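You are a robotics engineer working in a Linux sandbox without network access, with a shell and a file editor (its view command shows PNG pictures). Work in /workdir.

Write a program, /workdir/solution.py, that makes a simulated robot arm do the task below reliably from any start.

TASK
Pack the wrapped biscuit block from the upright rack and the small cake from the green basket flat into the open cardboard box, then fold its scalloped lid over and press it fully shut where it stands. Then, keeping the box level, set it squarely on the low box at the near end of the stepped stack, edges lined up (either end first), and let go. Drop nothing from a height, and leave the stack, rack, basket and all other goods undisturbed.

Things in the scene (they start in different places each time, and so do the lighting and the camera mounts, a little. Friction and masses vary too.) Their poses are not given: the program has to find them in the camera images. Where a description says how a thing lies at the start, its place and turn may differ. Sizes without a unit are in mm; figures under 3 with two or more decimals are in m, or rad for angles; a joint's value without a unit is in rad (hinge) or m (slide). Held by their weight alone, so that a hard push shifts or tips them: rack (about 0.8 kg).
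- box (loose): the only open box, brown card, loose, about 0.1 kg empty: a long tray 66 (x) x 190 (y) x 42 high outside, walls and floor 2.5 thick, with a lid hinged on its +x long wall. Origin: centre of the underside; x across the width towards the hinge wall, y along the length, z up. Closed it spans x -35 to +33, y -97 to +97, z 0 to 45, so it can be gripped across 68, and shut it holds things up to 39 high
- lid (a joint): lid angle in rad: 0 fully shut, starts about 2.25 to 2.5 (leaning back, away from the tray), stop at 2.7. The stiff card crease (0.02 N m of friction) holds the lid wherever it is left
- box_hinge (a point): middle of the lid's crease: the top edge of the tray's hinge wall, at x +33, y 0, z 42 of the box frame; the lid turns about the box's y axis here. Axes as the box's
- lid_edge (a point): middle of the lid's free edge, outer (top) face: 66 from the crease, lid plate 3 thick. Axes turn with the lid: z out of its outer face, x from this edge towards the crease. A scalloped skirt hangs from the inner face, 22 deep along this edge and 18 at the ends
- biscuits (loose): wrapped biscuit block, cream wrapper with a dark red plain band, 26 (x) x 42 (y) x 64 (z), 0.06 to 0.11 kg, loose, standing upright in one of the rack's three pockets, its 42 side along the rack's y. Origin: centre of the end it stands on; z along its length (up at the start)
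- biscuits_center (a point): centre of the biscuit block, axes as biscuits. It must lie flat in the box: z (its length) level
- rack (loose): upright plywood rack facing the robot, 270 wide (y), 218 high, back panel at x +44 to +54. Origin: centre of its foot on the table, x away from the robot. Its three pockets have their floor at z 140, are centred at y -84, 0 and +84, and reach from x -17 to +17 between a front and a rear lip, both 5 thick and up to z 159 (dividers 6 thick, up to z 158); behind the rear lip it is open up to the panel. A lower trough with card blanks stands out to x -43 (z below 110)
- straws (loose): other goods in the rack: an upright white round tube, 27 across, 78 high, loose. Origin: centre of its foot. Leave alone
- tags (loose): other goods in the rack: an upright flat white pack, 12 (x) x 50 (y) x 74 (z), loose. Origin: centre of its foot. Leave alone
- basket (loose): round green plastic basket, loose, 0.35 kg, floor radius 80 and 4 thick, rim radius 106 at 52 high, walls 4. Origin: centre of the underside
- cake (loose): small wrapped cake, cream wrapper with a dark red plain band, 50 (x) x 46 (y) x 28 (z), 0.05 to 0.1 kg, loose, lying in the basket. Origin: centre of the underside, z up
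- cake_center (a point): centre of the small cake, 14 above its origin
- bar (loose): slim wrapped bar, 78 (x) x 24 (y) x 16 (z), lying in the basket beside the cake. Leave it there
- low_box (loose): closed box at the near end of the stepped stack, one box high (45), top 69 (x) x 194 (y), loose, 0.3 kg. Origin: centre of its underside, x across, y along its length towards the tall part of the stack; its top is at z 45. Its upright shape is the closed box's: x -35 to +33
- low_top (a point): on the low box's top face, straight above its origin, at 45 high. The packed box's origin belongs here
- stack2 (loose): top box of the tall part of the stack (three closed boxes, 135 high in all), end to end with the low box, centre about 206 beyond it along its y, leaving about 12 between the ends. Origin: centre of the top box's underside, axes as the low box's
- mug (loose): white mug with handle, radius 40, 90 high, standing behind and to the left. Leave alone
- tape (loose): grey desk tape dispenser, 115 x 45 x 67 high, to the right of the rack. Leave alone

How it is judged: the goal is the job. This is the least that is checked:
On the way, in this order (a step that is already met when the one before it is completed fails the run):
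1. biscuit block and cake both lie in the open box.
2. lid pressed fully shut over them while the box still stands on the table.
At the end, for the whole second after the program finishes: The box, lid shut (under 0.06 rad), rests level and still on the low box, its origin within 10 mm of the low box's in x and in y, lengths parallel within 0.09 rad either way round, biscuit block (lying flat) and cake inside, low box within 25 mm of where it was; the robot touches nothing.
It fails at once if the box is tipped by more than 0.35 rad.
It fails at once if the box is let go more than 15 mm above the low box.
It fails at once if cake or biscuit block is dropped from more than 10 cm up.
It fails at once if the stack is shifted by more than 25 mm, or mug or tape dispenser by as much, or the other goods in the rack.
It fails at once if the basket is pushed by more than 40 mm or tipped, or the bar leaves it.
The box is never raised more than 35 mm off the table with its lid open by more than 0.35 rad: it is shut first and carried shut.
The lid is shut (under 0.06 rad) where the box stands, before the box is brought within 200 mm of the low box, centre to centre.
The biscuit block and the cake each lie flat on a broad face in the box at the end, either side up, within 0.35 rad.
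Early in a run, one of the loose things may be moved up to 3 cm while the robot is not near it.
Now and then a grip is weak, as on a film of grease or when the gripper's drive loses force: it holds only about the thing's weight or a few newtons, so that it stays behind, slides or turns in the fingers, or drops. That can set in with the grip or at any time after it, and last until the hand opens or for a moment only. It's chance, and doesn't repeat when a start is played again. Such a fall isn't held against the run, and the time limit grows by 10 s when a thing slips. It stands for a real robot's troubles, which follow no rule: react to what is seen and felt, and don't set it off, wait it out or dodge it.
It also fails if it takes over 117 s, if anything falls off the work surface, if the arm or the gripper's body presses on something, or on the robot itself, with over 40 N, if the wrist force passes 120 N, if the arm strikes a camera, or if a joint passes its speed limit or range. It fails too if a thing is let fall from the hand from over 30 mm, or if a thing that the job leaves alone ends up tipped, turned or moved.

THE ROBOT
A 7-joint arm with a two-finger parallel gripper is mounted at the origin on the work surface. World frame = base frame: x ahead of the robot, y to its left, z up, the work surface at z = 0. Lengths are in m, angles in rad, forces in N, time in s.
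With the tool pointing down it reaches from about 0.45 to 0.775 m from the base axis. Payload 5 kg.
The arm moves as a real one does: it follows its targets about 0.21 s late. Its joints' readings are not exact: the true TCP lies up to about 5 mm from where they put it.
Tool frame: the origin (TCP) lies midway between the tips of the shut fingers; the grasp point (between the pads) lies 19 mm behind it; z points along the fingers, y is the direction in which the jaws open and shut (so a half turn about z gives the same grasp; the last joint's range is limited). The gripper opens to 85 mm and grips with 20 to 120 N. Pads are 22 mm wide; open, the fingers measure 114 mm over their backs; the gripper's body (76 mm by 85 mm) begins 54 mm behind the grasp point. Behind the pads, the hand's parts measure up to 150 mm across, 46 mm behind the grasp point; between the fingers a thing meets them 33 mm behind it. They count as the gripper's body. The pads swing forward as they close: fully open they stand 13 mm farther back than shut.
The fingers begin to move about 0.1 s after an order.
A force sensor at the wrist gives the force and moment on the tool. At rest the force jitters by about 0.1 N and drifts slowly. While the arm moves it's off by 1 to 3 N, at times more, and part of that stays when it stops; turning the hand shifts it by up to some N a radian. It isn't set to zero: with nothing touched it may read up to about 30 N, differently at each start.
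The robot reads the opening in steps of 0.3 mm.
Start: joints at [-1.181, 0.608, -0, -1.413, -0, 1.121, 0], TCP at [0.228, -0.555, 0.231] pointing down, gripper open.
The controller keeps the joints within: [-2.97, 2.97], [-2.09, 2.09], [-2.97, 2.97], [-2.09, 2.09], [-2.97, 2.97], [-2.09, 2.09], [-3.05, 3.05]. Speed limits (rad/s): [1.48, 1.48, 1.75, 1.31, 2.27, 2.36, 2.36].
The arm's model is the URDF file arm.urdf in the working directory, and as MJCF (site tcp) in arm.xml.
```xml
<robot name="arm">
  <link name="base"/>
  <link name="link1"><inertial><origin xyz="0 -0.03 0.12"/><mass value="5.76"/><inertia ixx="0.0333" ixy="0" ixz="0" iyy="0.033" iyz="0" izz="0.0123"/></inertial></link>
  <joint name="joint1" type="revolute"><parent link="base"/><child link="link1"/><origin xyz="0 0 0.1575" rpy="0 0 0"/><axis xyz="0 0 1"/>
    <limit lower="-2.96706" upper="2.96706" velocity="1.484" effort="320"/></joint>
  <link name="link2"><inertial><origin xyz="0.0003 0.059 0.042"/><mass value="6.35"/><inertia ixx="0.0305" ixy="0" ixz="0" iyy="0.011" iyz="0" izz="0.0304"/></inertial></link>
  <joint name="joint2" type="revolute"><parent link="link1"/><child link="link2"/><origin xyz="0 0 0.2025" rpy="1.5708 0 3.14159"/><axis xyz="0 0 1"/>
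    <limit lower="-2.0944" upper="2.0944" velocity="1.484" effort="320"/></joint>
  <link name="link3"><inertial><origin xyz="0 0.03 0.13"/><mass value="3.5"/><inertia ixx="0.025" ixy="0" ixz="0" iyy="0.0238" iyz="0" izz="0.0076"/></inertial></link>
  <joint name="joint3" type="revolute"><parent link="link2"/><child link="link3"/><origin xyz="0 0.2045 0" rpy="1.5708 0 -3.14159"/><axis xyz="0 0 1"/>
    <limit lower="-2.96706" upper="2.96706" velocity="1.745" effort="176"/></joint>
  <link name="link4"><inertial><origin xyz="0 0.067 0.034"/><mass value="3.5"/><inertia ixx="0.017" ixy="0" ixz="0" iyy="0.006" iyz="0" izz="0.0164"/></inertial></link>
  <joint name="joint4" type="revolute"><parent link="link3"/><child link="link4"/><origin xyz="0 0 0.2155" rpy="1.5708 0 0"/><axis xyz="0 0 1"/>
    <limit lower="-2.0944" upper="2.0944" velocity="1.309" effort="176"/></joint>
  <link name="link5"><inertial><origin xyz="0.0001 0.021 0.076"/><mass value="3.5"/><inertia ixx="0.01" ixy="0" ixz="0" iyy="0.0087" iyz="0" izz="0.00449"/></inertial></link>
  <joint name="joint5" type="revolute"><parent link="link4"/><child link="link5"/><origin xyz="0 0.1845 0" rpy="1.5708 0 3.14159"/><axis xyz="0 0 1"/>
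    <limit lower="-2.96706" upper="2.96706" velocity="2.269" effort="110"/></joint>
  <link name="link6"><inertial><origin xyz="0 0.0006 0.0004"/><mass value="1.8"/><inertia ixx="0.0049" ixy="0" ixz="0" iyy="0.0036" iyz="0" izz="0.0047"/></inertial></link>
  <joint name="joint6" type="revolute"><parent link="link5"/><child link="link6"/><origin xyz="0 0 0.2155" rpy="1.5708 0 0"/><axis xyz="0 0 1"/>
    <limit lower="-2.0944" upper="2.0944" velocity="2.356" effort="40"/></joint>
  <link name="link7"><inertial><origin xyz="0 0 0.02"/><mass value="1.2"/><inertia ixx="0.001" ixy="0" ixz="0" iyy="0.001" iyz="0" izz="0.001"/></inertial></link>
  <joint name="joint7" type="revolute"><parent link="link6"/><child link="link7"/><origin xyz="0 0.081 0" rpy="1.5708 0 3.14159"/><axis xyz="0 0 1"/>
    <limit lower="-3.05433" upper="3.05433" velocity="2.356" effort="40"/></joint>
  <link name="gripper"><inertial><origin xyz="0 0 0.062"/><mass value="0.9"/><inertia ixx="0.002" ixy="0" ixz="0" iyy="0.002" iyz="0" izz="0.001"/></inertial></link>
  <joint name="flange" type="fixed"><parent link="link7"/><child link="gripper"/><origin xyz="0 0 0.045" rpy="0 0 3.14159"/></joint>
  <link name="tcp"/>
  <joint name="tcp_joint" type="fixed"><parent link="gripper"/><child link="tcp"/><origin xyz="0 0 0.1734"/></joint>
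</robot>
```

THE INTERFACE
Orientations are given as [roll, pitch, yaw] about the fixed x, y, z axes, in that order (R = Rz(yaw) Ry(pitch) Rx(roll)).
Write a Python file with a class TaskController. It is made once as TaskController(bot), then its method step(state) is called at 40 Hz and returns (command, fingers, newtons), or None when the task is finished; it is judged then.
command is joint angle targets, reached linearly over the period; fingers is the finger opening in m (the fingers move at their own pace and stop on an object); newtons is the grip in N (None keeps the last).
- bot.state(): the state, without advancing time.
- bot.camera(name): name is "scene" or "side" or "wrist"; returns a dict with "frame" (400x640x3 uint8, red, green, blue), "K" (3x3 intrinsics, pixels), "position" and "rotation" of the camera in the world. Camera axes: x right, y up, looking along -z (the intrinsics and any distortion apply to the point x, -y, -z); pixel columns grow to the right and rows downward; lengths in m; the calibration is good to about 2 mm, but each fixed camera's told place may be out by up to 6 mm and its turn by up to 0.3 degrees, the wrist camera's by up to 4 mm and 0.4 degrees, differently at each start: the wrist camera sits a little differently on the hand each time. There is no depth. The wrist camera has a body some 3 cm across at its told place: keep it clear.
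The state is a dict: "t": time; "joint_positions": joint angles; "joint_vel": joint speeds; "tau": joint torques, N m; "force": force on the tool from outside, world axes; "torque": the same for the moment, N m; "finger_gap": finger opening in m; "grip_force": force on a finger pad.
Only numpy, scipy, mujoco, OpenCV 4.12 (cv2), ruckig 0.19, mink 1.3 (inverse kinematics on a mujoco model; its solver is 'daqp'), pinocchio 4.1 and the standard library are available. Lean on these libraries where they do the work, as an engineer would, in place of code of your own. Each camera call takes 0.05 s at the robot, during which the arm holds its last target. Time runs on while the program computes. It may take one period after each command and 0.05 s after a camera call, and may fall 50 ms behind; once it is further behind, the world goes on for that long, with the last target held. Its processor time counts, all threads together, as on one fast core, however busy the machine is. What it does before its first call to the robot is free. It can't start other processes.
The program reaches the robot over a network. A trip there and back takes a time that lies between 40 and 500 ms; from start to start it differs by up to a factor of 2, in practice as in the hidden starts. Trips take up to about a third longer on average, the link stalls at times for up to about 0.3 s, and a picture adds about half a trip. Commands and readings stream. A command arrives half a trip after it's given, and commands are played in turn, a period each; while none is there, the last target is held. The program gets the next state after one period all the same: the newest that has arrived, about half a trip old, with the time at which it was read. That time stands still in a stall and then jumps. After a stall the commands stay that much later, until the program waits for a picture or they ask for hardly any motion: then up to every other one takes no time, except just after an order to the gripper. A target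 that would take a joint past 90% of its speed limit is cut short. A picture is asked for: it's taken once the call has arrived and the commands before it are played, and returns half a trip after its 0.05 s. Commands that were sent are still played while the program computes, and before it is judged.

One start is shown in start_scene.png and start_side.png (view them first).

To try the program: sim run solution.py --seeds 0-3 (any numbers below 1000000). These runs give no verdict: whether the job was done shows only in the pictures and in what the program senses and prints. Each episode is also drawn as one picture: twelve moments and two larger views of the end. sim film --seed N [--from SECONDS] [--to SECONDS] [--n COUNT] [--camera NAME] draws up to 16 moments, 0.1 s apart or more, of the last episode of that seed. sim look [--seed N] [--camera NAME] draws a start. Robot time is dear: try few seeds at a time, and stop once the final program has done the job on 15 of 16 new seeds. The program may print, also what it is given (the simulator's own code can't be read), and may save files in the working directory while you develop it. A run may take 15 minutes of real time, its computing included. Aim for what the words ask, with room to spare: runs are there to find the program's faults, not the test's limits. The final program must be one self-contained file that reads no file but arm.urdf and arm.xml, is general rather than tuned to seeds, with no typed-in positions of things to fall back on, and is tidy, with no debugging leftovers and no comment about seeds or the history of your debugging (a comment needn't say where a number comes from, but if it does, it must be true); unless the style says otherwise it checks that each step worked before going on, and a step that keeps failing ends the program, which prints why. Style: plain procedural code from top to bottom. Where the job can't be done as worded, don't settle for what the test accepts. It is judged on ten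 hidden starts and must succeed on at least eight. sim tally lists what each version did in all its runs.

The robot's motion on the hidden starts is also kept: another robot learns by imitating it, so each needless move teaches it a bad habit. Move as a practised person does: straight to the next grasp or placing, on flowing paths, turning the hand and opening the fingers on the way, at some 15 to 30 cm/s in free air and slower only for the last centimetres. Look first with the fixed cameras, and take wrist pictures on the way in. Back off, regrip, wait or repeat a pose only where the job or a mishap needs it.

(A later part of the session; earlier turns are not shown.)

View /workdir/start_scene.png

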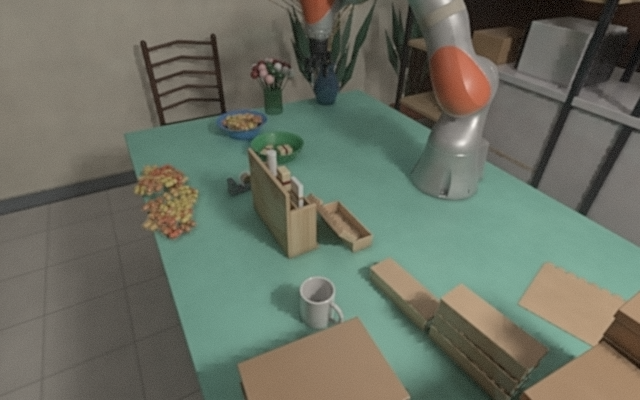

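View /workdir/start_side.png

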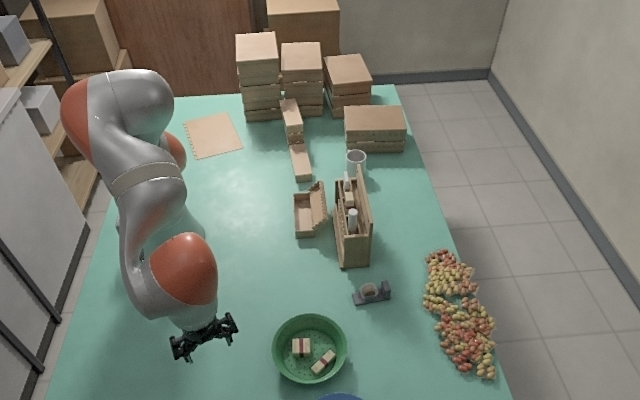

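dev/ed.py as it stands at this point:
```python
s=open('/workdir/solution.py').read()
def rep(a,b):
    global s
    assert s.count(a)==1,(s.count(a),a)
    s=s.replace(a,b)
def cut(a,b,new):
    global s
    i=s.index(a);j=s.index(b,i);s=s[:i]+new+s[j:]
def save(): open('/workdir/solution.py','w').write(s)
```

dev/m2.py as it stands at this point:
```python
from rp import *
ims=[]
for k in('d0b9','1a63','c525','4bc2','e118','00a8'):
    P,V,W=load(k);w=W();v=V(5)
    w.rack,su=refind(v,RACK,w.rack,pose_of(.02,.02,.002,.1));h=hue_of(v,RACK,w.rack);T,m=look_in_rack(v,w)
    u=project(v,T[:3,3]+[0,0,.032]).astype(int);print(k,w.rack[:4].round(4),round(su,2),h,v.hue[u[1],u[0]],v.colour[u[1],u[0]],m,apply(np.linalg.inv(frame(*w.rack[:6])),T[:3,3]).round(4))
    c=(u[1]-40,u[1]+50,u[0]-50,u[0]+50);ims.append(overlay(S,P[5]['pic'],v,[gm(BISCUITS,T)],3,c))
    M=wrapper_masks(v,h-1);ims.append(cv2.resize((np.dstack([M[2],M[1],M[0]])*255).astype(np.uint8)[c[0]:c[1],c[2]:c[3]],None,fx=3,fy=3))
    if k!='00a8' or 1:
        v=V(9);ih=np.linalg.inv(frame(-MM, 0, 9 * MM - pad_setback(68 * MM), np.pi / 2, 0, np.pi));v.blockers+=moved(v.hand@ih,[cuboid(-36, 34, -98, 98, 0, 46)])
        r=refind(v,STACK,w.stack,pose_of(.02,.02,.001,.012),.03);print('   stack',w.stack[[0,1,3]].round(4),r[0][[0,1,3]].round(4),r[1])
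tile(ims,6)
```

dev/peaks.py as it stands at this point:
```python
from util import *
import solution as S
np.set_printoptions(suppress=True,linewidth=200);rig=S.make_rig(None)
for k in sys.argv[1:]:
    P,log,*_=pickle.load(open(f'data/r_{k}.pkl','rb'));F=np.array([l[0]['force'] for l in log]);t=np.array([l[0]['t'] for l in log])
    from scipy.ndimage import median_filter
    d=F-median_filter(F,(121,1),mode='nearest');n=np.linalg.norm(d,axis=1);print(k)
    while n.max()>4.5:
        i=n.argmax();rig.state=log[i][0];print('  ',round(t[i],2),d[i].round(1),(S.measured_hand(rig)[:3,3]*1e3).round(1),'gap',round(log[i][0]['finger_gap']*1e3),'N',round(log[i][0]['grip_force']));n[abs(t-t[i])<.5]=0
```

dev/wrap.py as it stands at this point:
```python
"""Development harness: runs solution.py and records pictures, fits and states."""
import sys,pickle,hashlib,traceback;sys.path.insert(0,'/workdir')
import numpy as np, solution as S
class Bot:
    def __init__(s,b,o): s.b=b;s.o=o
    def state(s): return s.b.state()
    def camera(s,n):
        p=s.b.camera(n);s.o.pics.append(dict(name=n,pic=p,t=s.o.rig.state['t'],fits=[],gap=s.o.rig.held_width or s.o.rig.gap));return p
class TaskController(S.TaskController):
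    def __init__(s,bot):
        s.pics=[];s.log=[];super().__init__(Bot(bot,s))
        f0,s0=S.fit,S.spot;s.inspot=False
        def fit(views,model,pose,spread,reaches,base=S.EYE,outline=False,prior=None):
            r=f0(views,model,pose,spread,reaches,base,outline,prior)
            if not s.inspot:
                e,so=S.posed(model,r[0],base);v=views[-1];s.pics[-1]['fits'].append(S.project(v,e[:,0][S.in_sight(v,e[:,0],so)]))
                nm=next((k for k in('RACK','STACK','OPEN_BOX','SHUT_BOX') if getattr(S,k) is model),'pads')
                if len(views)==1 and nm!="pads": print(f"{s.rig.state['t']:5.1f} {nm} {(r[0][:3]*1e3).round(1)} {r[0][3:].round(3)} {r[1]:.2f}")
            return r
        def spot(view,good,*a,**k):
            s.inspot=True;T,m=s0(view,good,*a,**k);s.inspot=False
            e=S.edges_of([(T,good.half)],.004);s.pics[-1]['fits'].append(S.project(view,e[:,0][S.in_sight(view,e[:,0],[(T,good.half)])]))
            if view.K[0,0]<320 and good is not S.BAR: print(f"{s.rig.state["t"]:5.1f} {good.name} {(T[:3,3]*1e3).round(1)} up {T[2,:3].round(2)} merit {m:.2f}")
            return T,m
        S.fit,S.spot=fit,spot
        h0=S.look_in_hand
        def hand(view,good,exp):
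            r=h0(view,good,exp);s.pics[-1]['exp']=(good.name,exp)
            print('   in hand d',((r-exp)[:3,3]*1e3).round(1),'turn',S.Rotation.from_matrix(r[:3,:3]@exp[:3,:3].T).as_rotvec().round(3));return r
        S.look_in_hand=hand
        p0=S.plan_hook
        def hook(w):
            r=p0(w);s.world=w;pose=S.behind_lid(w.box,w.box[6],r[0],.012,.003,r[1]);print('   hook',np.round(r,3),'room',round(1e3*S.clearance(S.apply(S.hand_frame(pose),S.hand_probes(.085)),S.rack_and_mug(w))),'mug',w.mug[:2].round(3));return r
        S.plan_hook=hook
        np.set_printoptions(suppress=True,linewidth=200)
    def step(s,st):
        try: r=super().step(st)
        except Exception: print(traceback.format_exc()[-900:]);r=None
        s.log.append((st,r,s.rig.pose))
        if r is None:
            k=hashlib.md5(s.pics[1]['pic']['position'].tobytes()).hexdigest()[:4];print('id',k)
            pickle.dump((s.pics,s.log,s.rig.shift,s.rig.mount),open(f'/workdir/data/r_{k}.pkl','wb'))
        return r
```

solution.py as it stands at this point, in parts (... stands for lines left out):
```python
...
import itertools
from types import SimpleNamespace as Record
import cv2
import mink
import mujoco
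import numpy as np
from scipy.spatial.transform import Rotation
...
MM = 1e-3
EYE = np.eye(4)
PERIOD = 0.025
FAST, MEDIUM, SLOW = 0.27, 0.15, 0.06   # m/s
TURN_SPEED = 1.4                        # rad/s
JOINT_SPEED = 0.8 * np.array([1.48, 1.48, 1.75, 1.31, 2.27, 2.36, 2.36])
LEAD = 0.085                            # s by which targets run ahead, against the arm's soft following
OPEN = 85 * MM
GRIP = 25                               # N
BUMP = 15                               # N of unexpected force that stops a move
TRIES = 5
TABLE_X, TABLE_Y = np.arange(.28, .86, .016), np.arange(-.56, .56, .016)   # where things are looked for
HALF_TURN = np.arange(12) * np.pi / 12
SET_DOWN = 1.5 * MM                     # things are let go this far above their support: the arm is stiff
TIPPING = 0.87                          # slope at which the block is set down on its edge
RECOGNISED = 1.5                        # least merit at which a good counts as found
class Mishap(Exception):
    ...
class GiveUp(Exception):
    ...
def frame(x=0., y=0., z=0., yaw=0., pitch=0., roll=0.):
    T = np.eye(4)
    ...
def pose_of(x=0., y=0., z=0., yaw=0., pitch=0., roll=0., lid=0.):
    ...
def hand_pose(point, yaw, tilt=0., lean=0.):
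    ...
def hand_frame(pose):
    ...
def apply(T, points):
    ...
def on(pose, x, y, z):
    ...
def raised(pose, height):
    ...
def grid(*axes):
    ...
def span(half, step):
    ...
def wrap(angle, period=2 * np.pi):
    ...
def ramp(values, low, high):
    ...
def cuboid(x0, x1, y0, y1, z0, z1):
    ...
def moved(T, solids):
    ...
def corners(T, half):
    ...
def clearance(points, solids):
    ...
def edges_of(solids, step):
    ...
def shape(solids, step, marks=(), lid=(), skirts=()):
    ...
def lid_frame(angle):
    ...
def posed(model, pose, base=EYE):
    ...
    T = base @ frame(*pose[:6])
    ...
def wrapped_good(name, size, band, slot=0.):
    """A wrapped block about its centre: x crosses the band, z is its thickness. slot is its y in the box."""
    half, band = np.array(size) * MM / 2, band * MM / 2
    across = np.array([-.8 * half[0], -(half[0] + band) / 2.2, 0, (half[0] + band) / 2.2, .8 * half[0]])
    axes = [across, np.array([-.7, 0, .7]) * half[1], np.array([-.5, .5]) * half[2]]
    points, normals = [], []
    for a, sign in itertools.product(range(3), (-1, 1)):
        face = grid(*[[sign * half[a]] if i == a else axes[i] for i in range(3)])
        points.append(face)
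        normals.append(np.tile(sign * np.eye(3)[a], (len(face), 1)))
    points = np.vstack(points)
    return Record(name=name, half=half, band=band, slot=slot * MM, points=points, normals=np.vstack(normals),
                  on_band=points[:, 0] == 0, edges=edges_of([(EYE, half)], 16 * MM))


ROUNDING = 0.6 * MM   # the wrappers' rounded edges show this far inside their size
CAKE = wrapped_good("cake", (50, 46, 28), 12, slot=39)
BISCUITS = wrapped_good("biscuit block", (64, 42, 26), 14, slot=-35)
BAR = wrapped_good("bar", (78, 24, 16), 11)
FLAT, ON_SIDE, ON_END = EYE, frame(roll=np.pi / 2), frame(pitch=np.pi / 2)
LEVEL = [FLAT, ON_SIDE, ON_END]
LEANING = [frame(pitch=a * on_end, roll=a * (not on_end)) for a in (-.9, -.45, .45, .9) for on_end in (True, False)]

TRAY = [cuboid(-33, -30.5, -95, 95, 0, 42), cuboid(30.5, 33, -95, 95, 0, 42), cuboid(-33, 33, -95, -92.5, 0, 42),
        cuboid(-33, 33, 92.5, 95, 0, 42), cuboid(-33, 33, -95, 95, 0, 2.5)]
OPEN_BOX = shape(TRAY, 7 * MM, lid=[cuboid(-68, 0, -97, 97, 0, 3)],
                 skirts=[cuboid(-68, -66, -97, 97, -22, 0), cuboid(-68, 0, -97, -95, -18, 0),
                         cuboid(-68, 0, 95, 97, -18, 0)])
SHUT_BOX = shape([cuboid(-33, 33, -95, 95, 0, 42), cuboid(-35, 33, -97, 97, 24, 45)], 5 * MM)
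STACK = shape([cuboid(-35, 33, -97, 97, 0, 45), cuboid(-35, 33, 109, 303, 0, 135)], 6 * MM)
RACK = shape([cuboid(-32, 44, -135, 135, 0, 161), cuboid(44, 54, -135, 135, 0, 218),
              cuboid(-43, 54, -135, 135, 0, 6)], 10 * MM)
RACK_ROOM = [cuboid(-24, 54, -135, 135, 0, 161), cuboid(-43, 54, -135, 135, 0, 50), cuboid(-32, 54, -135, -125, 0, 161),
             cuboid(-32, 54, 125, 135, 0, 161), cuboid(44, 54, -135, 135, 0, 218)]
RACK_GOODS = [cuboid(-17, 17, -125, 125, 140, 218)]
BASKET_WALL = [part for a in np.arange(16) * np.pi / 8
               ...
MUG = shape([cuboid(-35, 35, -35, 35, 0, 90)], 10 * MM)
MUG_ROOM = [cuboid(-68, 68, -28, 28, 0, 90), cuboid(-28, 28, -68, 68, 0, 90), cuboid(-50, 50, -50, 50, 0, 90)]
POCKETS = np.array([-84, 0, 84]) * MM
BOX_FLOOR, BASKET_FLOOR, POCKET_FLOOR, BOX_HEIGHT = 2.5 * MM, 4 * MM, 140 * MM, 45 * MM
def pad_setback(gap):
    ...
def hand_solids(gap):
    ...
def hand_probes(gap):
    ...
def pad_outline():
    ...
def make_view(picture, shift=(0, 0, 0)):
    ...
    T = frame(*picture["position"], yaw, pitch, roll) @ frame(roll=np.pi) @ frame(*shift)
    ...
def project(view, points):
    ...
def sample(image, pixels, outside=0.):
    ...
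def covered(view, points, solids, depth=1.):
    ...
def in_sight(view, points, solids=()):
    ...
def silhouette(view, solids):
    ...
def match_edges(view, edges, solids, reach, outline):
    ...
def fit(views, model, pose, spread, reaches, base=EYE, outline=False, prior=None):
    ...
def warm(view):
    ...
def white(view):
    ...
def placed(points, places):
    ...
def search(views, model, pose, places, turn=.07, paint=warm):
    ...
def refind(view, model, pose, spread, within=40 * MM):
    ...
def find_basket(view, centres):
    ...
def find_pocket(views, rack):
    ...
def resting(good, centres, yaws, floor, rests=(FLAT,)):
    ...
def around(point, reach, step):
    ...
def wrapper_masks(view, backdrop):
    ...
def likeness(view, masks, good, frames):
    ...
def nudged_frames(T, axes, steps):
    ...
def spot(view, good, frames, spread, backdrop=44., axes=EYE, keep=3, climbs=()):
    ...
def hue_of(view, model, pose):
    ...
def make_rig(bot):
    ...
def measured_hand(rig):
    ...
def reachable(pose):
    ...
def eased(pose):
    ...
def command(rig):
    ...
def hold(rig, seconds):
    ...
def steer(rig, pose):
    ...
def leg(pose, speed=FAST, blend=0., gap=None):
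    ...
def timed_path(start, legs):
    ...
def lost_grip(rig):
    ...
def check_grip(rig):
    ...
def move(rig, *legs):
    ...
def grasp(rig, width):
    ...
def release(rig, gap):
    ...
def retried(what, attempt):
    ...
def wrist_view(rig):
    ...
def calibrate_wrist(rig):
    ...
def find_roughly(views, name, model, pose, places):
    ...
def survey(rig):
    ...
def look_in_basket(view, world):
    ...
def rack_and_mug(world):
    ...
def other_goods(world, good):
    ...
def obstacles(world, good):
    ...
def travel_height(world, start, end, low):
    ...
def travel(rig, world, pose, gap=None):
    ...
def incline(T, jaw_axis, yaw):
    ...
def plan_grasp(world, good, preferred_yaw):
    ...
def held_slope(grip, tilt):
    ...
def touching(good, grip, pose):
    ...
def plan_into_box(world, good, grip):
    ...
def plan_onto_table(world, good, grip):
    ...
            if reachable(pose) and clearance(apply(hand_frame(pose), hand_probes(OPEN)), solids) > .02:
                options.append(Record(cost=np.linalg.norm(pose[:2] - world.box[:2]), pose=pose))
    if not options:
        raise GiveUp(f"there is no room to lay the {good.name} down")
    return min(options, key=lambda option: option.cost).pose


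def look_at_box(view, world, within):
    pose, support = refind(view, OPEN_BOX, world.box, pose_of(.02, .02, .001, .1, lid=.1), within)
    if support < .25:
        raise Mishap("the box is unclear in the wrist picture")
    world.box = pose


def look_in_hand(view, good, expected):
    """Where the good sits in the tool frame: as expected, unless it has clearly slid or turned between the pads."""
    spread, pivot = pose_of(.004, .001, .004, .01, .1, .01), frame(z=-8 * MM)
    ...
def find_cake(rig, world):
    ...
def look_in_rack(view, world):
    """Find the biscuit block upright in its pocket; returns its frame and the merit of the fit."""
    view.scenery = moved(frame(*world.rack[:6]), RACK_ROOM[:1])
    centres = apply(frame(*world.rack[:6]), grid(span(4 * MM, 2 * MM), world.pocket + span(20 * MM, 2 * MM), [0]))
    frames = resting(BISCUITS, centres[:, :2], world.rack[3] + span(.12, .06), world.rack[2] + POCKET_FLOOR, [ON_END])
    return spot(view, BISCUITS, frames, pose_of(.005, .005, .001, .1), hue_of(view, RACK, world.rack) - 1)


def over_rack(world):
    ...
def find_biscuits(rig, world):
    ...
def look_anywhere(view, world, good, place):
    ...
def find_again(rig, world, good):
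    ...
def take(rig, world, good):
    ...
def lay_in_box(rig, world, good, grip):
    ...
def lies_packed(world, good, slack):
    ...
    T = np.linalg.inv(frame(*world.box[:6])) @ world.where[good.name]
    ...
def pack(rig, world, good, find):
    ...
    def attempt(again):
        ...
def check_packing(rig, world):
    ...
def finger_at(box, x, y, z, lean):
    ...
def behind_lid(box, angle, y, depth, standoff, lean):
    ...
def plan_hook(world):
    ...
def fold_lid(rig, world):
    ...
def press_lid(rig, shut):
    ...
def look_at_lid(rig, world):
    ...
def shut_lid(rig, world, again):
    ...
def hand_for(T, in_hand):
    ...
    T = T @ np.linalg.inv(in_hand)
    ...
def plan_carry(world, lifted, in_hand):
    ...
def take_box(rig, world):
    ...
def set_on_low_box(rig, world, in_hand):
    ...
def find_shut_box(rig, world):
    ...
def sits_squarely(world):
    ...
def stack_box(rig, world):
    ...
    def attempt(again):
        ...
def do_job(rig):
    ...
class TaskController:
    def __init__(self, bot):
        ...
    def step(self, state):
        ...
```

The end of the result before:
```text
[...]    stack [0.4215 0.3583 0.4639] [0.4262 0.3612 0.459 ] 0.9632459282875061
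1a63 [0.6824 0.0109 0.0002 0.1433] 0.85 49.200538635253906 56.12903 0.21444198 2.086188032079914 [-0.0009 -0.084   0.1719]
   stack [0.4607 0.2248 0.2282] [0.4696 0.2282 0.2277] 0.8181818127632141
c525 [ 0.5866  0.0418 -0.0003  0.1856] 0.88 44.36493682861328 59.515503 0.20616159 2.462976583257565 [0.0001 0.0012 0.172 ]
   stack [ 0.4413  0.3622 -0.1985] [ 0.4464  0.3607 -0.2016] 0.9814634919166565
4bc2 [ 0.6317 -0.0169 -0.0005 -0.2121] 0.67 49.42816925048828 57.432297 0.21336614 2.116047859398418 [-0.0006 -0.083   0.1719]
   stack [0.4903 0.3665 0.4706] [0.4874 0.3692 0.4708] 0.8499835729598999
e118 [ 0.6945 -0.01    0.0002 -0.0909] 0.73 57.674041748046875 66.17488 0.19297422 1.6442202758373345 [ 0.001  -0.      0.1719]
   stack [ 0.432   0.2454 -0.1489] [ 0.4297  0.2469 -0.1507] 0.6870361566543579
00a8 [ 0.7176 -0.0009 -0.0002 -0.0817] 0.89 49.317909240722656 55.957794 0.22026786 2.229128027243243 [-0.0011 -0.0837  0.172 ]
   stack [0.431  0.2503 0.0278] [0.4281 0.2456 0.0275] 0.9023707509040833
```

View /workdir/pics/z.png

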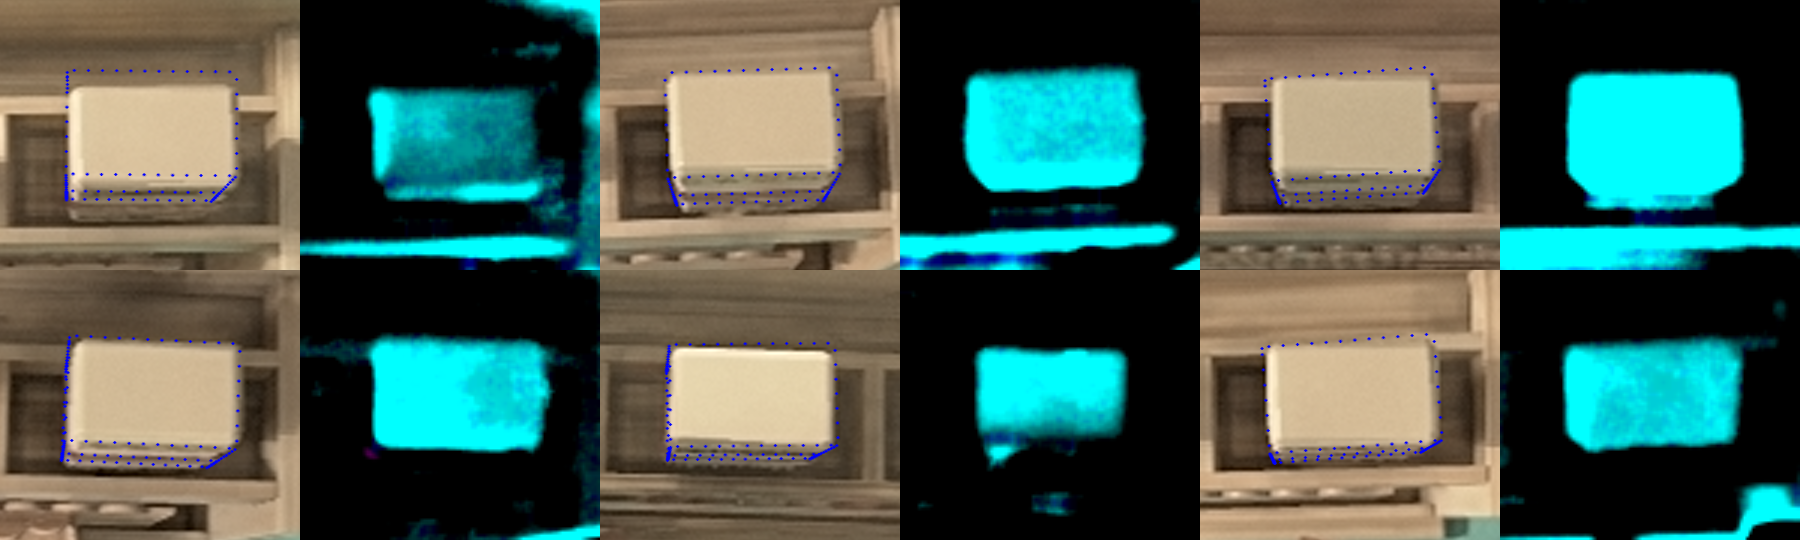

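```bash
cd /workdir; python - <<'E'
import sys;sys.path.insert(0,'dev')
from ed import *
rep('''    return spot(view, BISCUITS, frames, pose_of(.005, .005, .001, .1), hue_of(view, RACK, world.rack) - 1)
''','''    # The wood is only some 8 degrees of hue from the wrapper, so the line is drawn from the hue of the block's top.
    top = np.median(sample(view.hue, project(view, np.c_[centres[:, :2], np.full(len(centres), 204 * MM)])[None]))
    return spot(view, BISCUITS, frames, pose_of(.003, .005, .001, .05), top - 9)
''')
save()
s=open('dev/wrap.py').read()
s=s.replace("        s.log.append(","""        s.log.append(""")
open('dev/wrap.py','w').write(s)
E
python dev/m2.py | grep -v stack; cat > dev/r.sh <<'E'
sim run ${2:-dev/wrap.py} --seeds $1 > data/last.txt; grep -v drawn data/last.txt | grep -v printed | sed 's/(forces.*limit)//'; python dev/peaks.py $(grep '^    id ' data/last.txt | awk '{print $2}')
E
bash dev/r.sh 4,5,6,9 | grep -v "in hand d \[0. 0. 0.\]"
```

```text
d0b9 [0.6843 0.1264 0.     0.2109] 0.44 52.96954345703125 59.185295 0.20707312 1.9762345182576988 [-0.0004 -0.0835  0.172 ]
1a63 [0.6824 0.0109 0.0002 0.1433] 0.85 49.200538635253906 56.12903 0.21444198 2.0997951959236207 [-0.0009 -0.0842  0.1718]
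c525 [ 0.5866  0.0418 -0.0003  0.1856] 0.88 44.36493682861328 59.197487 0.20496906 2.233139462864058 [0.0003 0.0003 0.172 ]
4bc2 [ 0.6317 -0.0169 -0.0005 -0.2121] 0.67 49.42816925048828 57.432297 0.21336614 2.1060982590154493 [-0.0005 -0.0831  0.1719]
e118 [ 0.6945 -0.01    0.0002 -0.0909] 0.73 57.674041748046875 66.17488 0.19297422 1.7261431322250227 [ 0.001  -0.0001  0.1719]
00a8 [ 0.7176 -0.0009 -0.0002 -0.0817] 0.89 49.317909240722656 55.957794 0.22026786 2.31343940782991 [-0.0011 -0.0842  0.172 ]
seed 4: ran (31.42 s, 0.57 s of it while the program computed)
  peaks : {'wrist_N': 9.88, 'joint_speed': 0.54}
      2.9 cake [ 387.8 -227.3   18. ] up [0. 0. 1.] merit 2.82
      7.1 cake [539.2 111.4 141.7] up [0.01 0.   1.  ] merit 2.48
      7.1 cake [537.9 111.2 142. ] up [ 0.43 -0.    0.9 ] merit 2.33
      7.1 OPEN_BOX [564.6  71.8   0.1] [0.132 0.    0.    2.384] 0.59
     10.9 RACK [684.6 126.3   0.2] [0.211 0.    0.    0.   ] 0.44
     10.9 biscuit block [703.4  43.9 172.2] up [-1.  0.  0.] merit 2.05
     14.8 biscuit block [569.7  15.3 155.7] up [-0.76 -0.   -0.65] merit 2.13
     14.8 biscuit block [569.7  13.1 159.5] up [-0.66 -0.   -0.75] merit 2.38
     14.8 OPEN_BOX [565.5  70.3   0.1] [0.13  0.    0.    2.409] 0.62
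     17.6 OPEN_BOX [565.6  70.8   0.2] [0.129 0.    0.    2.409] 0.69
     17.6 biscuit block [563.8  33.7  15. ] up [-0.02 -0.01  1.  ] merit 2.76
     17.6 cake [560.  111.   18.2] up [ 0.02 -0.02  1.  ] merit 3.00
       hook [-0.06  0.4 ] room 6 mug [0.828 0.152]
    press 0.3991500119525579 0.23749999999999966
     23.0 SHUT_BOX [565.1  70.9   1.5] [0.125 0.    0.    0.   ] 1.00
     26.4 SHUT_BOX [-0.  -0.3 -0.3] [ 0.    -0.    -0.003  0.   ] 0.66
     26.4 STACK [426.3 361.2   0.1] [0.457 0.    0.    0.   ] 0.96
     29.8 SHUT_BOX [426.4 361.5  47.5] [0.458 0.    0.    0.   ] 0.90
    final [0.25073929 0.2844498  2.38319077] 0.0008707934272927931
    The packed box stands on the low box.
    id d0b9
seed 5: ran (32.12 s, 0.82 s of it while the program computed)
  peaks : {'wrist_N': 10.94, 'joint_speed': 0.55}
      2.8 cake [ 427.5 -389.3   18. ] up [0. 0. 1.] merit 2.91
      7.6 cake [525.2  55.  141.2] up [ 0. -0.  1.] merit 2.71
      7.6 cake [525.9  55.1 146.1] up [-0.4   0.    0.91] merit 2.68
      7.6 OPEN_BOX [495.   38.3   0.1] [-0.13   0.     0.     2.335] 0.97
     11.6 RACK [701.1 -12.8  -0. ] [0.032 0.    0.    0.   ] 0.66
     11.6 biscuit block [699.4  71.8 171.9] up [-1.  0.  0.] merit 2.12
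     15.6 biscuit block [487.4 -13.8 157. ] up [-0.77 -0.   -0.64] merit 2.66
     15.6 biscuit block [487.  -16.6 160.3] up [-0.67 -0.   -0.74] merit 2.70
       in hand d [ 0.9 -0.2 -3.1] turn [-0.002  0.005  0.004]
     15.6 OPEN_BOX [499.8  36.5  -0. ] [-0.13  0.    0.    2.28] 1.00
     18.7 OPEN_BOX [499.7  36.9  -0. ] [-0.129  0.     0.     2.277] 1.00
     18.7 biscuit block [491.6  -0.5  14.8] up [-0.03  0.01  1.  ] merit 2.83
     18.7 cake [501.5  77.7  17.7] up [ 0.04 -0.01  1.  ] merit 2.98
       hook [0. 0.] room 59 mug [0.712 0.282]
    press 0.34905902765221264 0.3499999999999996
     23.5 SHUT_BOX [500.2  36.    1.3] [-0.131  0.     0.     0.   ] 1.00
     26.7 SHUT_BOX [ 0.1 -0.4 -0.4] [-0.  0. -0.  0.] 0.69
     26.7 STACK [525.9 255.    0. ] [-0.257  0.     0.     0.   ] 0.99
     30.3 SHUT_BOX [526.  255.2  47.4] [-0.256  0.     0.     0.   ] 0.91
    final [0.04676998 0.19370865 2.40779033] 0.0006686439370892083
    The packed box stands on the low box.
    id 1b70
seed 6: ran (32.47 s, 0.49 s of it while the program computed)
  peaks : {'wrist_N': 11.28, 'joint_speed': 0.55}
      2.7 cake [ 444.3 -376.3   18. ] up [0. 0. 1.] merit 2.76
      7.0 cake [507.7 -76.3 142. ] up [ 0.   -0.01  1.  ] merit 2.35
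      7.0 cake [500.2 -75.4 135.7] up [0.   0.45 0.9 ] merit 2.42
      7.0 OPEN_BOX [ 517.7 -109.3   -0.1] [-0.225  0.     0.     2.465] 0.97
     10.9 RACK [701.1 -62.8   0.3] [0.053 0.    0.    0.   ] 0.85
     10.9 biscuit block [700.4 -62.4 172.3] up [-1.  0.  0.] merit 2.29
     14.8 biscuit block [ 505.  -160.7  154.2] up [-0.76  0.   -0.65] merit 2.70
     14.8 biscuit block [ 505.  -160.7  154.2] up [-0.76  0.   -0.65] merit 2.70
     14.8 OPEN_BOX [ 517.7 -111.1   -0. ] [-0.225  0.     0.     2.525] 0.91
     17.8 OPEN_BOX [ 517.9 -110.5   -0.1] [-0.224  0.     0.     2.541] 0.84
     17.8 biscuit block [ 506.1 -143.9   15.1] up [0.01 0.01 1.  ] merit 2.93
     17.8 cake [527.6 -71.7  16.3] up [ 0.01 -0.01  1.  ] merit 2.98
       hook [0. 0.] room 35 mug [0.71  0.262]
    press 0.5067076087339819 0.23749999999999966
     22.9 SHUT_BOX [ 518.  -111.3    0.7] [-0.224  0.     0.     0.   ] 1.00
     27.0 SHUT_BOX [-0.1 -0.4 -0.5] [-0.001  0.    -0.004  0.   ] 0.68
     27.0 STACK [457.  341.8   0. ] [-0.212  0.     0.     0.   ] 0.92
     30.6 SHUT_BOX [457.4 342.1  45.8] [-0.211  0.     0.     0.   ] 0.93
    final [0.29995723 0.4353939  0.83610079] 0.0009903112412528725
    The packed box stands on the low box.
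    id 2c02
seed 9: ran (32.21 s, 0.91 s of it while the program computed)
  peaks : {'wrist_N': 8.94, 'joint_speed': 0.5}
      2.6 cake [ 386.7 -417.8   18. ] up [0. 0. 1.] merit 2.66
      6.8 cake [ 534.8 -115.3  142.3] up [0.   0.01 1.  ] merit 2.53
      6.8 cake [ 533.1 -115.1  144.3] up [0.   0.43 0.9 ] merit 2.43
      6.8 OPEN_BOX [ 553.1 -147.7    0.2] [-0.133  0.     0.     2.402] 0.89
     10.9 RACK [702.1  52.6  -0.7] [-0.063  0.     0.     0.   ] 0.72
     10.9 biscuit block [702.4  52.4 171.2] up [-1.  0.  0.] merit 1.89
     15.2 biscuit block [ 543.4 -199.   155.2] up [-0.77 -0.   -0.64] merit 2.55
     15.2 biscuit block [ 543.4 -201.6  153.5] up [-0.76 -0.   -0.65] merit 2.62
     15.2 OPEN_BOX [ 553.4 -147.9    0.3] [-0.133  0.     0.     2.428] 0.83
     18.0 OPEN_BOX [ 553.5 -147.4    0.2] [-0.133  0.     0.     2.439] 0.87
     18.0 biscuit block [ 547.1 -181.9   15.2] up [-0.02 -0.    1.  ] merit 2.65
     18.0 cake [ 560.1 -108.    16.8] up [ 0.02 -0.01  1.  ] merit 2.62
       hook [0. 0.] room 44 mug [0.672 0.27 ]
    press 0.4244679827289516 0.23749999999999966
     22.9 SHUT_BOX [ 553.3 -148.7    1. ] [-0.135  0.     0.     0.   ] 1.00
     27.1 SHUT_BOX [-0.  -0.9 -0.4] [ 0.    -0.    -0.003  0.   ] 0.60
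     27.1 STACK [512.6 388.6   0. ] [0.4 0.  0.  0. ] 0.88
     30.5 SHUT_BOX [512.5 389.5  46.9] [0.4 0.  0.  0. ] 0.80
    final [0.31474321 0.79364871 1.85551445] 0.0004865607324066046
    The packed box stands on the low box.
    id 627c
4 run
d0b9
   4.91 [-3.2  1.  22. ] [ 388.  -227.4   15.5] gap 45 N 17
   22.49 [-0.7  0.2  7.6] [512.7   3.4  43.2] gap 85 N 4
   12.87 [-0.1 -1.1  6.8] [704.2  43.9 188.6] gap 43 N 24
   24.83 [-1.6 -0.1  6.1] [564.2  70.8   3.5] gap 68 N 26
   20.17 [3.  0.2 3.6] [606.3  16.3  66.6] gap 85 N 1
1b70
   13.71 [-5.1 -1.  10.7] [700.2  71.8 188.2] gap 42 N 20
   23.2 [-1.1 -0.4 10.8] [439.2  44.8  42.9] gap 85 N 6
   25.52 [1.3 0.4 9.6] [499.2  36.1   3.2] gap 68 N 30
   5.28 [-1.9  0.9  6.3] [ 427.9 -389.4   15.7] gap 45 N 25
2c02
   4.97 [-0.1  2.4 13.2] [ 444.3 -376.8   15. ] gap 50 N 12
   22.59 [-1.3  0.3 11.4] [458.4 -97.   43. ] gap 85 N 6
   24.96 [-1.4  0.3  6.8] [ 517.  -111.1    2.7] gap 68 N 26
627c
   24.72 [-5.1  0.9 11.4] [ 552.2 -148.5    2.9] gap 68 N 30
   22.43 [-1.1  0.6  9. ] [ 492.9 -139.3   43.3] gap 85 N 5
   4.73 [-1.4  1.6  8.1] [ 387.  -418.2   15. ] gap 50 N 26
   12.88 [-0.3  1.   6.2] [703.2  52.4 187.6] gap 42 N 26
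```

```bash
cd /workdir; python - <<'E'
import sys;sys.path.insert(0,'dev')
from ed import *
rep("OPEN_BOX = shape(TRAY, 7 * MM, lid=[cuboid(-68, 0, -97, 97, 0, 3)],","OPEN_BOX = shape(TRAY, 6 * MM, lid=[cuboid(-68, 0, -97, 97, 0, 3), cuboid(-68, -66, -97, 97, -15, 0)],")
rep('''def look_at_box(view, world, within):
    pose, support = refind(view, OPEN_BOX, world.box, pose_of(.02, .02, .001, .1, lid=.1), within)''','''def look_at_box(view, world, within):
    """Find the open box exactly. The lid's angle shows well from the front, and only poorly from the end."""
    frontal = abs(view.hand[:2, 0] @ frame(yaw=world.box[3])[:2, 0]) > .7
    spread = pose_of(.02, .02, .001, .1, lid=.15 if frontal else .02)
    pose, support = refind(view, OPEN_BOX, world.box, spread, within)''')
save()
s=open('dev/wrap.py').read()
s=s.replace("        s.log.append(","""        if r is not None and os.path.exists('/workdir/dev/inject.json'):
            if not hasattr(s,'inj'): s.inj=json.load(open('/workdir/dev/inject.json')).get(hashlib.md5(s.pics[1]['pic']['position'].tobytes()).hexdigest()[:4],[]);s.n=0;s.was=0;s.k=0
            if s.rig.held_width and not s.was: s.n+=1;s.k=0;s.w=s.rig.held_width
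            s.was=s.rig.held_width;s.k+=1
            for n,a,d in s.inj:
                if s.n==n and a<=s.k*.025<a+d and s.rig.held_width:
                    r=(r[0],s.w+.004,r[2])
                    if s.k*.025<a+.025: print('   INJECT',st['t'],(s.rig.pose[:3]*1e3).round())
        s.log.append(""").replace("import sys,","import os,json,sys,")
s=s.replace("if view.K[0,0]<320 and good is not S.BAR:","if view.K[0,0]<320 and good is not S.BAR and 'axes' not in k:")
open('dev/wrap.py','w').write(s)
E
echo '{"1a63":[[1,1.2,0.4]],"00a8":[[1,2.3,0.4]],"cbb1":[[2,0.0,0.9]],"1b70":[[2,1.2,0.4]]}' > dev/inject.json
bash dev/r.sh 0,2,3,5 | grep -v "in hand d \[0. 0. 0.\]" | grep -v "SHUT_BOX\|STACK\|RACK\|press\|hook"
```

```text
seed 0: ran (33.58 s, 1.67 s of it while the program computed)
  peaks : {'wrist_N': 72.11, 'joint_speed': 0.55}
      2.9 cake [ 495.6 -423.2   18. ] up [0. 0. 1.] merit 2.86
       INJECT 6.3167 [ 506. -232.  140.]
      7.1 OPEN_BOX [ 518.4 -139.8   -0.3] [-0.096  0.     0.     2.444] 0.93
    While packing the cake: it slipped from the fingers.
      8.4 OPEN_BOX [ 517.8 -139.6   -0.6] [-0.095  0.     0.     2.454] 0.94
      8.4 cake [ 509.9 -202.4   13.4] up [ 0.01 -0.    1.  ] merit 2.63
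      8.4 cake [ 512.  -198.1   26.1] up [ 0.08 -0.43  0.9 ] merit 2.42
      8.4 cake [ 515.3 -191.8   40.9] up [ 0.17 -0.52  0.84] merit 2.20
    While packing the cake: the hand bumped into something.
     12.0 OPEN_BOX [ 519.9 -138.8    1. ] [-0.107  0.     0.     2.462] 0.98
     12.0 cake [ 510.2 -202.5   16.5] up [-0.  0.  1.] merit 2.79
     12.0 cake [ 509.3 -203.1   19.9] up [0.1  0.08 0.99] merit 2.67
     12.0 cake [ 507.5 -202.4   24.6] up [-0.32 -0.09  0.94] merit 2.58
     15.8 OPEN_BOX [ 564.5 -102.     1. ] [-0.093  0.     0.     2.484] 0.05
    While packing the cake: the box is unclear in the wrist picture.
     16.7 OPEN_BOX [573.3 -99.7   1.1] [-0.102  0.     0.     2.59 ] 0.27
     20.6 biscuit block [695.7 -72.5 172.2] up [-1.  0.  0.] merit 2.14
     24.6 OPEN_BOX [ 578.9 -100.2    1.1] [-0.089  0.     0.     2.59 ] 0.07
    While packing the biscuit block: the box is unclear in the wrist picture.
     26.5 OPEN_BOX [573.3 -99.7   1.1] [-0.102  0.     0.     2.59 ] 0.00
    While packing the biscuit block: the box is unclear in the wrist picture.
     28.1 OPEN_BOX [ 628.5 -104.6    1.1] [-0.097  0.     0.     2.59 ] 0.00
    While packing the biscuit block: the box is unclear in the wrist picture.
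     30.0 OPEN_BOX [ 633.6 -105.     1.1] [-0.089  0.     0.     2.59 ] 0.00
    While packing the biscuit block: the box is unclear in the wrist picture.
     31.6 OPEN_BOX [ 599.8 -101.8    1.1] [-0.1   0.    0.    2.59] 0.00
    While packing the biscuit block: the box is unclear in the wrist picture.
    Stopped: packing the biscuit block failed 5 times.
    id 1a63
seed 2: stopped at 8.97 s: the force at the wrist passed 120 N (8.97 s, 0.69 s of it while the program computed)
  peaks : {'wrist_N': 126.7, 'joint_speed': 0.4}
      2.9 cake [ 376.1 -389.1   18. ] up [0. 0. 1.] merit 2.84
      7.3 OPEN_BOX [ 559.1 -126.7    0. ] [-0.391  0.     0.     2.38 ] 0.80
       INJECT 7.9833 [572. -91. 102.]
seed 3: ran (37.91 s, 1.18 s of it while the program computed)
  peaks : {'wrist_N': 8.31, 'joint_speed': 0.63}
      2.9 cake [ 479.8 -374.5   18. ] up [0. 0. 1.] merit 2.70
      6.8 OPEN_BOX [ 563.  -141.    -0.2] [0.191 0.    0.    2.265] 0.95
     10.9 biscuit block [702.5 135.1 171.7] up [-1.  0.  0.] merit 2.35
    While packing the biscuit block: it slipped from the fingers.
     15.4 OPEN_BOX [ 560.2 -140.3   -0.2] [0.194 0.    0.    2.273] 0.92
     15.4 cake [554.6 -99.6  17.7] up [-0. -0.  1.] merit 1.92
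     15.4 biscuit block [742.6 231.5  38. ] up [-1.   -0.01  0.01] merit 1.42
     15.4 biscuit block [743.6 110.3  37.4] up [-0.94 -0.22  0.26] merit 2.08
     15.4 biscuit block [564.5 -30.5  48. ] up [0.83 0.2  0.52] merit 1.90
     15.4 biscuit block [688.8 129.4 178.6] up [ 0.1  -0.34  0.94] merit 1.66
     15.4 biscuit block [700.2 134.9 171.7] up [-1.  0.  0.] merit 2.02
     21.2 OPEN_BOX [ 564.3 -142.6    0.2] [0.192 0.    0.    2.281] 0.88
     24.0 OPEN_BOX [ 564.1 -141.9    0.3] [0.191 0.    0.    2.282] 0.87
     24.0 biscuit block [ 569.3 -176.3   15.7] up [-0.03  0.01  1.  ] merit 2.92
     24.0 cake [ 558.2 -102.2   17.1] up [ 0.01 -0.01  1.  ] merit 3.06
    final [-0.20766642  0.23522226  2.42911975] 0.00046092369232525465
    The packed box stands on the low box.
    id cbb1
seed 5: ran (28.38 s, 1.35 s of it while the program computed)
  peaks : {'wrist_N': 20.21, 'joint_speed': 0.72}
      2.8 cake [ 427.5 -389.3   18. ] up [0. 0. 1.] merit 2.91
      7.7 OPEN_BOX [498.9  37.6   0.1] [-0.13   0.     0.     2.254] 0.96
     11.6 biscuit block [699.   71.5 171.9] up [-1.  0.  0.] merit 2.06
       INJECT 15.05 [569.  47. 207.]
     15.7 OPEN_BOX [528.8  76.5  -0. ] [-0.13   0.     0.     2.254] 0.75
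    While packing the biscuit block: it slipped from the fingers.
     17.2 OPEN_BOX [523.8  25.6  -0.7] [-0.134  0.     0.     2.093] 0.80
     17.2 cake [513.2  80.   14.1] up [-0. -0.  1.] merit 0.07
     17.2 biscuit block [616.9  42.   20. ] up [-0.01  1.    0.  ] merit 1.77
     17.2 biscuit block [615.6  35.3  29.6] up [-0.35  0.01  0.94] merit 1.55
     17.2 biscuit block [613.2  32.8  60.3] up [-0.86 -0.06  0.52] merit 1.74
     23.4 OPEN_BOX [517.3  52.4  -0.7] [-0.1    0.     0.     2.068] 0.02
    While packing the biscuit block: the box is unclear in the wrist picture.
     24.4 OPEN_BOX [526.9  52.   -0.7] [-0.099  0.     0.     2.091] 0.01
    While packing the biscuit block: the box is unclear in the wrist picture.
     25.5 OPEN_BOX [526.4  52.1  -0.7] [-0.1    0.     0.     2.091] 0.01
    While packing the biscuit block: the box is unclear in the wrist picture.
       in hand d [ 8.2  0.7 -4.1] turn [0.    0.005 0.001]
     26.5 OPEN_BOX [524.8  52.2  -0.7] [-0.108  0.     0.     2.092] 0.01
    While packing the biscuit block: the box is unclear in the wrist picture.
    Stopped: packing the biscuit block failed 5 times.
    id 1b70
4 run
1a63
   10.64 [-32.   -3.1 116.5] [ 508.1 -202.5   34.5] gap 66 N 59
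   18.88 [-3.5 -2.9 15. ] [578.  -61.   17.3] gap 48 N 55
   22.81 [-3.6 -2.2 10.3] [696.4 -72.5 188.5] gap 43 N 23
   5.06 [-3.8  2.6  7.7] [ 495.9 -423.3   15.7] gap 45 N 24
   14.7 [-0.9 -0.9  8.2] [ 510.8 -202.8   14.3] gap 48 N 25
   31.46 [-5.  -1.3  1.3] [ 508.5 -153.1  194.1] gap 43 N 25
   26.37 [-5.  -1.6  1. ] [ 508.2 -153.1  192.9] gap 43 N 25
   29.86 [-4.8 -0.2  0.8] [ 508.5 -153.1  194.1] gap 43 N 25
   28.02 [-4.5 -0.4  1.3] [ 508.4 -153.1  194.1] gap 43 N 25
cbb1
   4.95 [-2.7  2.8 18.3] [ 480.  -374.9   15. ] gap 50 N 16
   28.26 [-1.3  0.5  8.3] [ 504.1 -153.5   43.3] gap 85 N 4
   30.52 [-2.8  0.   7.7] [ 563.9 -142.5    3.5] gap 68 N 26
   12.9 [-0.1  1.2  4.5] [703.3 135.  188.1] gap 41 N 27
1b70
   20.25 [-9.  -6.6 21. ] [616.6  45.   21.9] gap 68 N 12
   5.12 [-1.7  1.2  8.2] [ 427.9 -389.4   15.7] gap 45 N 25
   20.92 [-1.9 -0.4 -6.7] [616.7  45.   34.9] gap 66 N 31
   19.6 [-4.8 -1.2  3.7] [616.8  38.5  34.5] gap 84 N 3
   19.05 [4.9 0.5 0.4] [608.   30.1 100.8] gap 84 N 0
```

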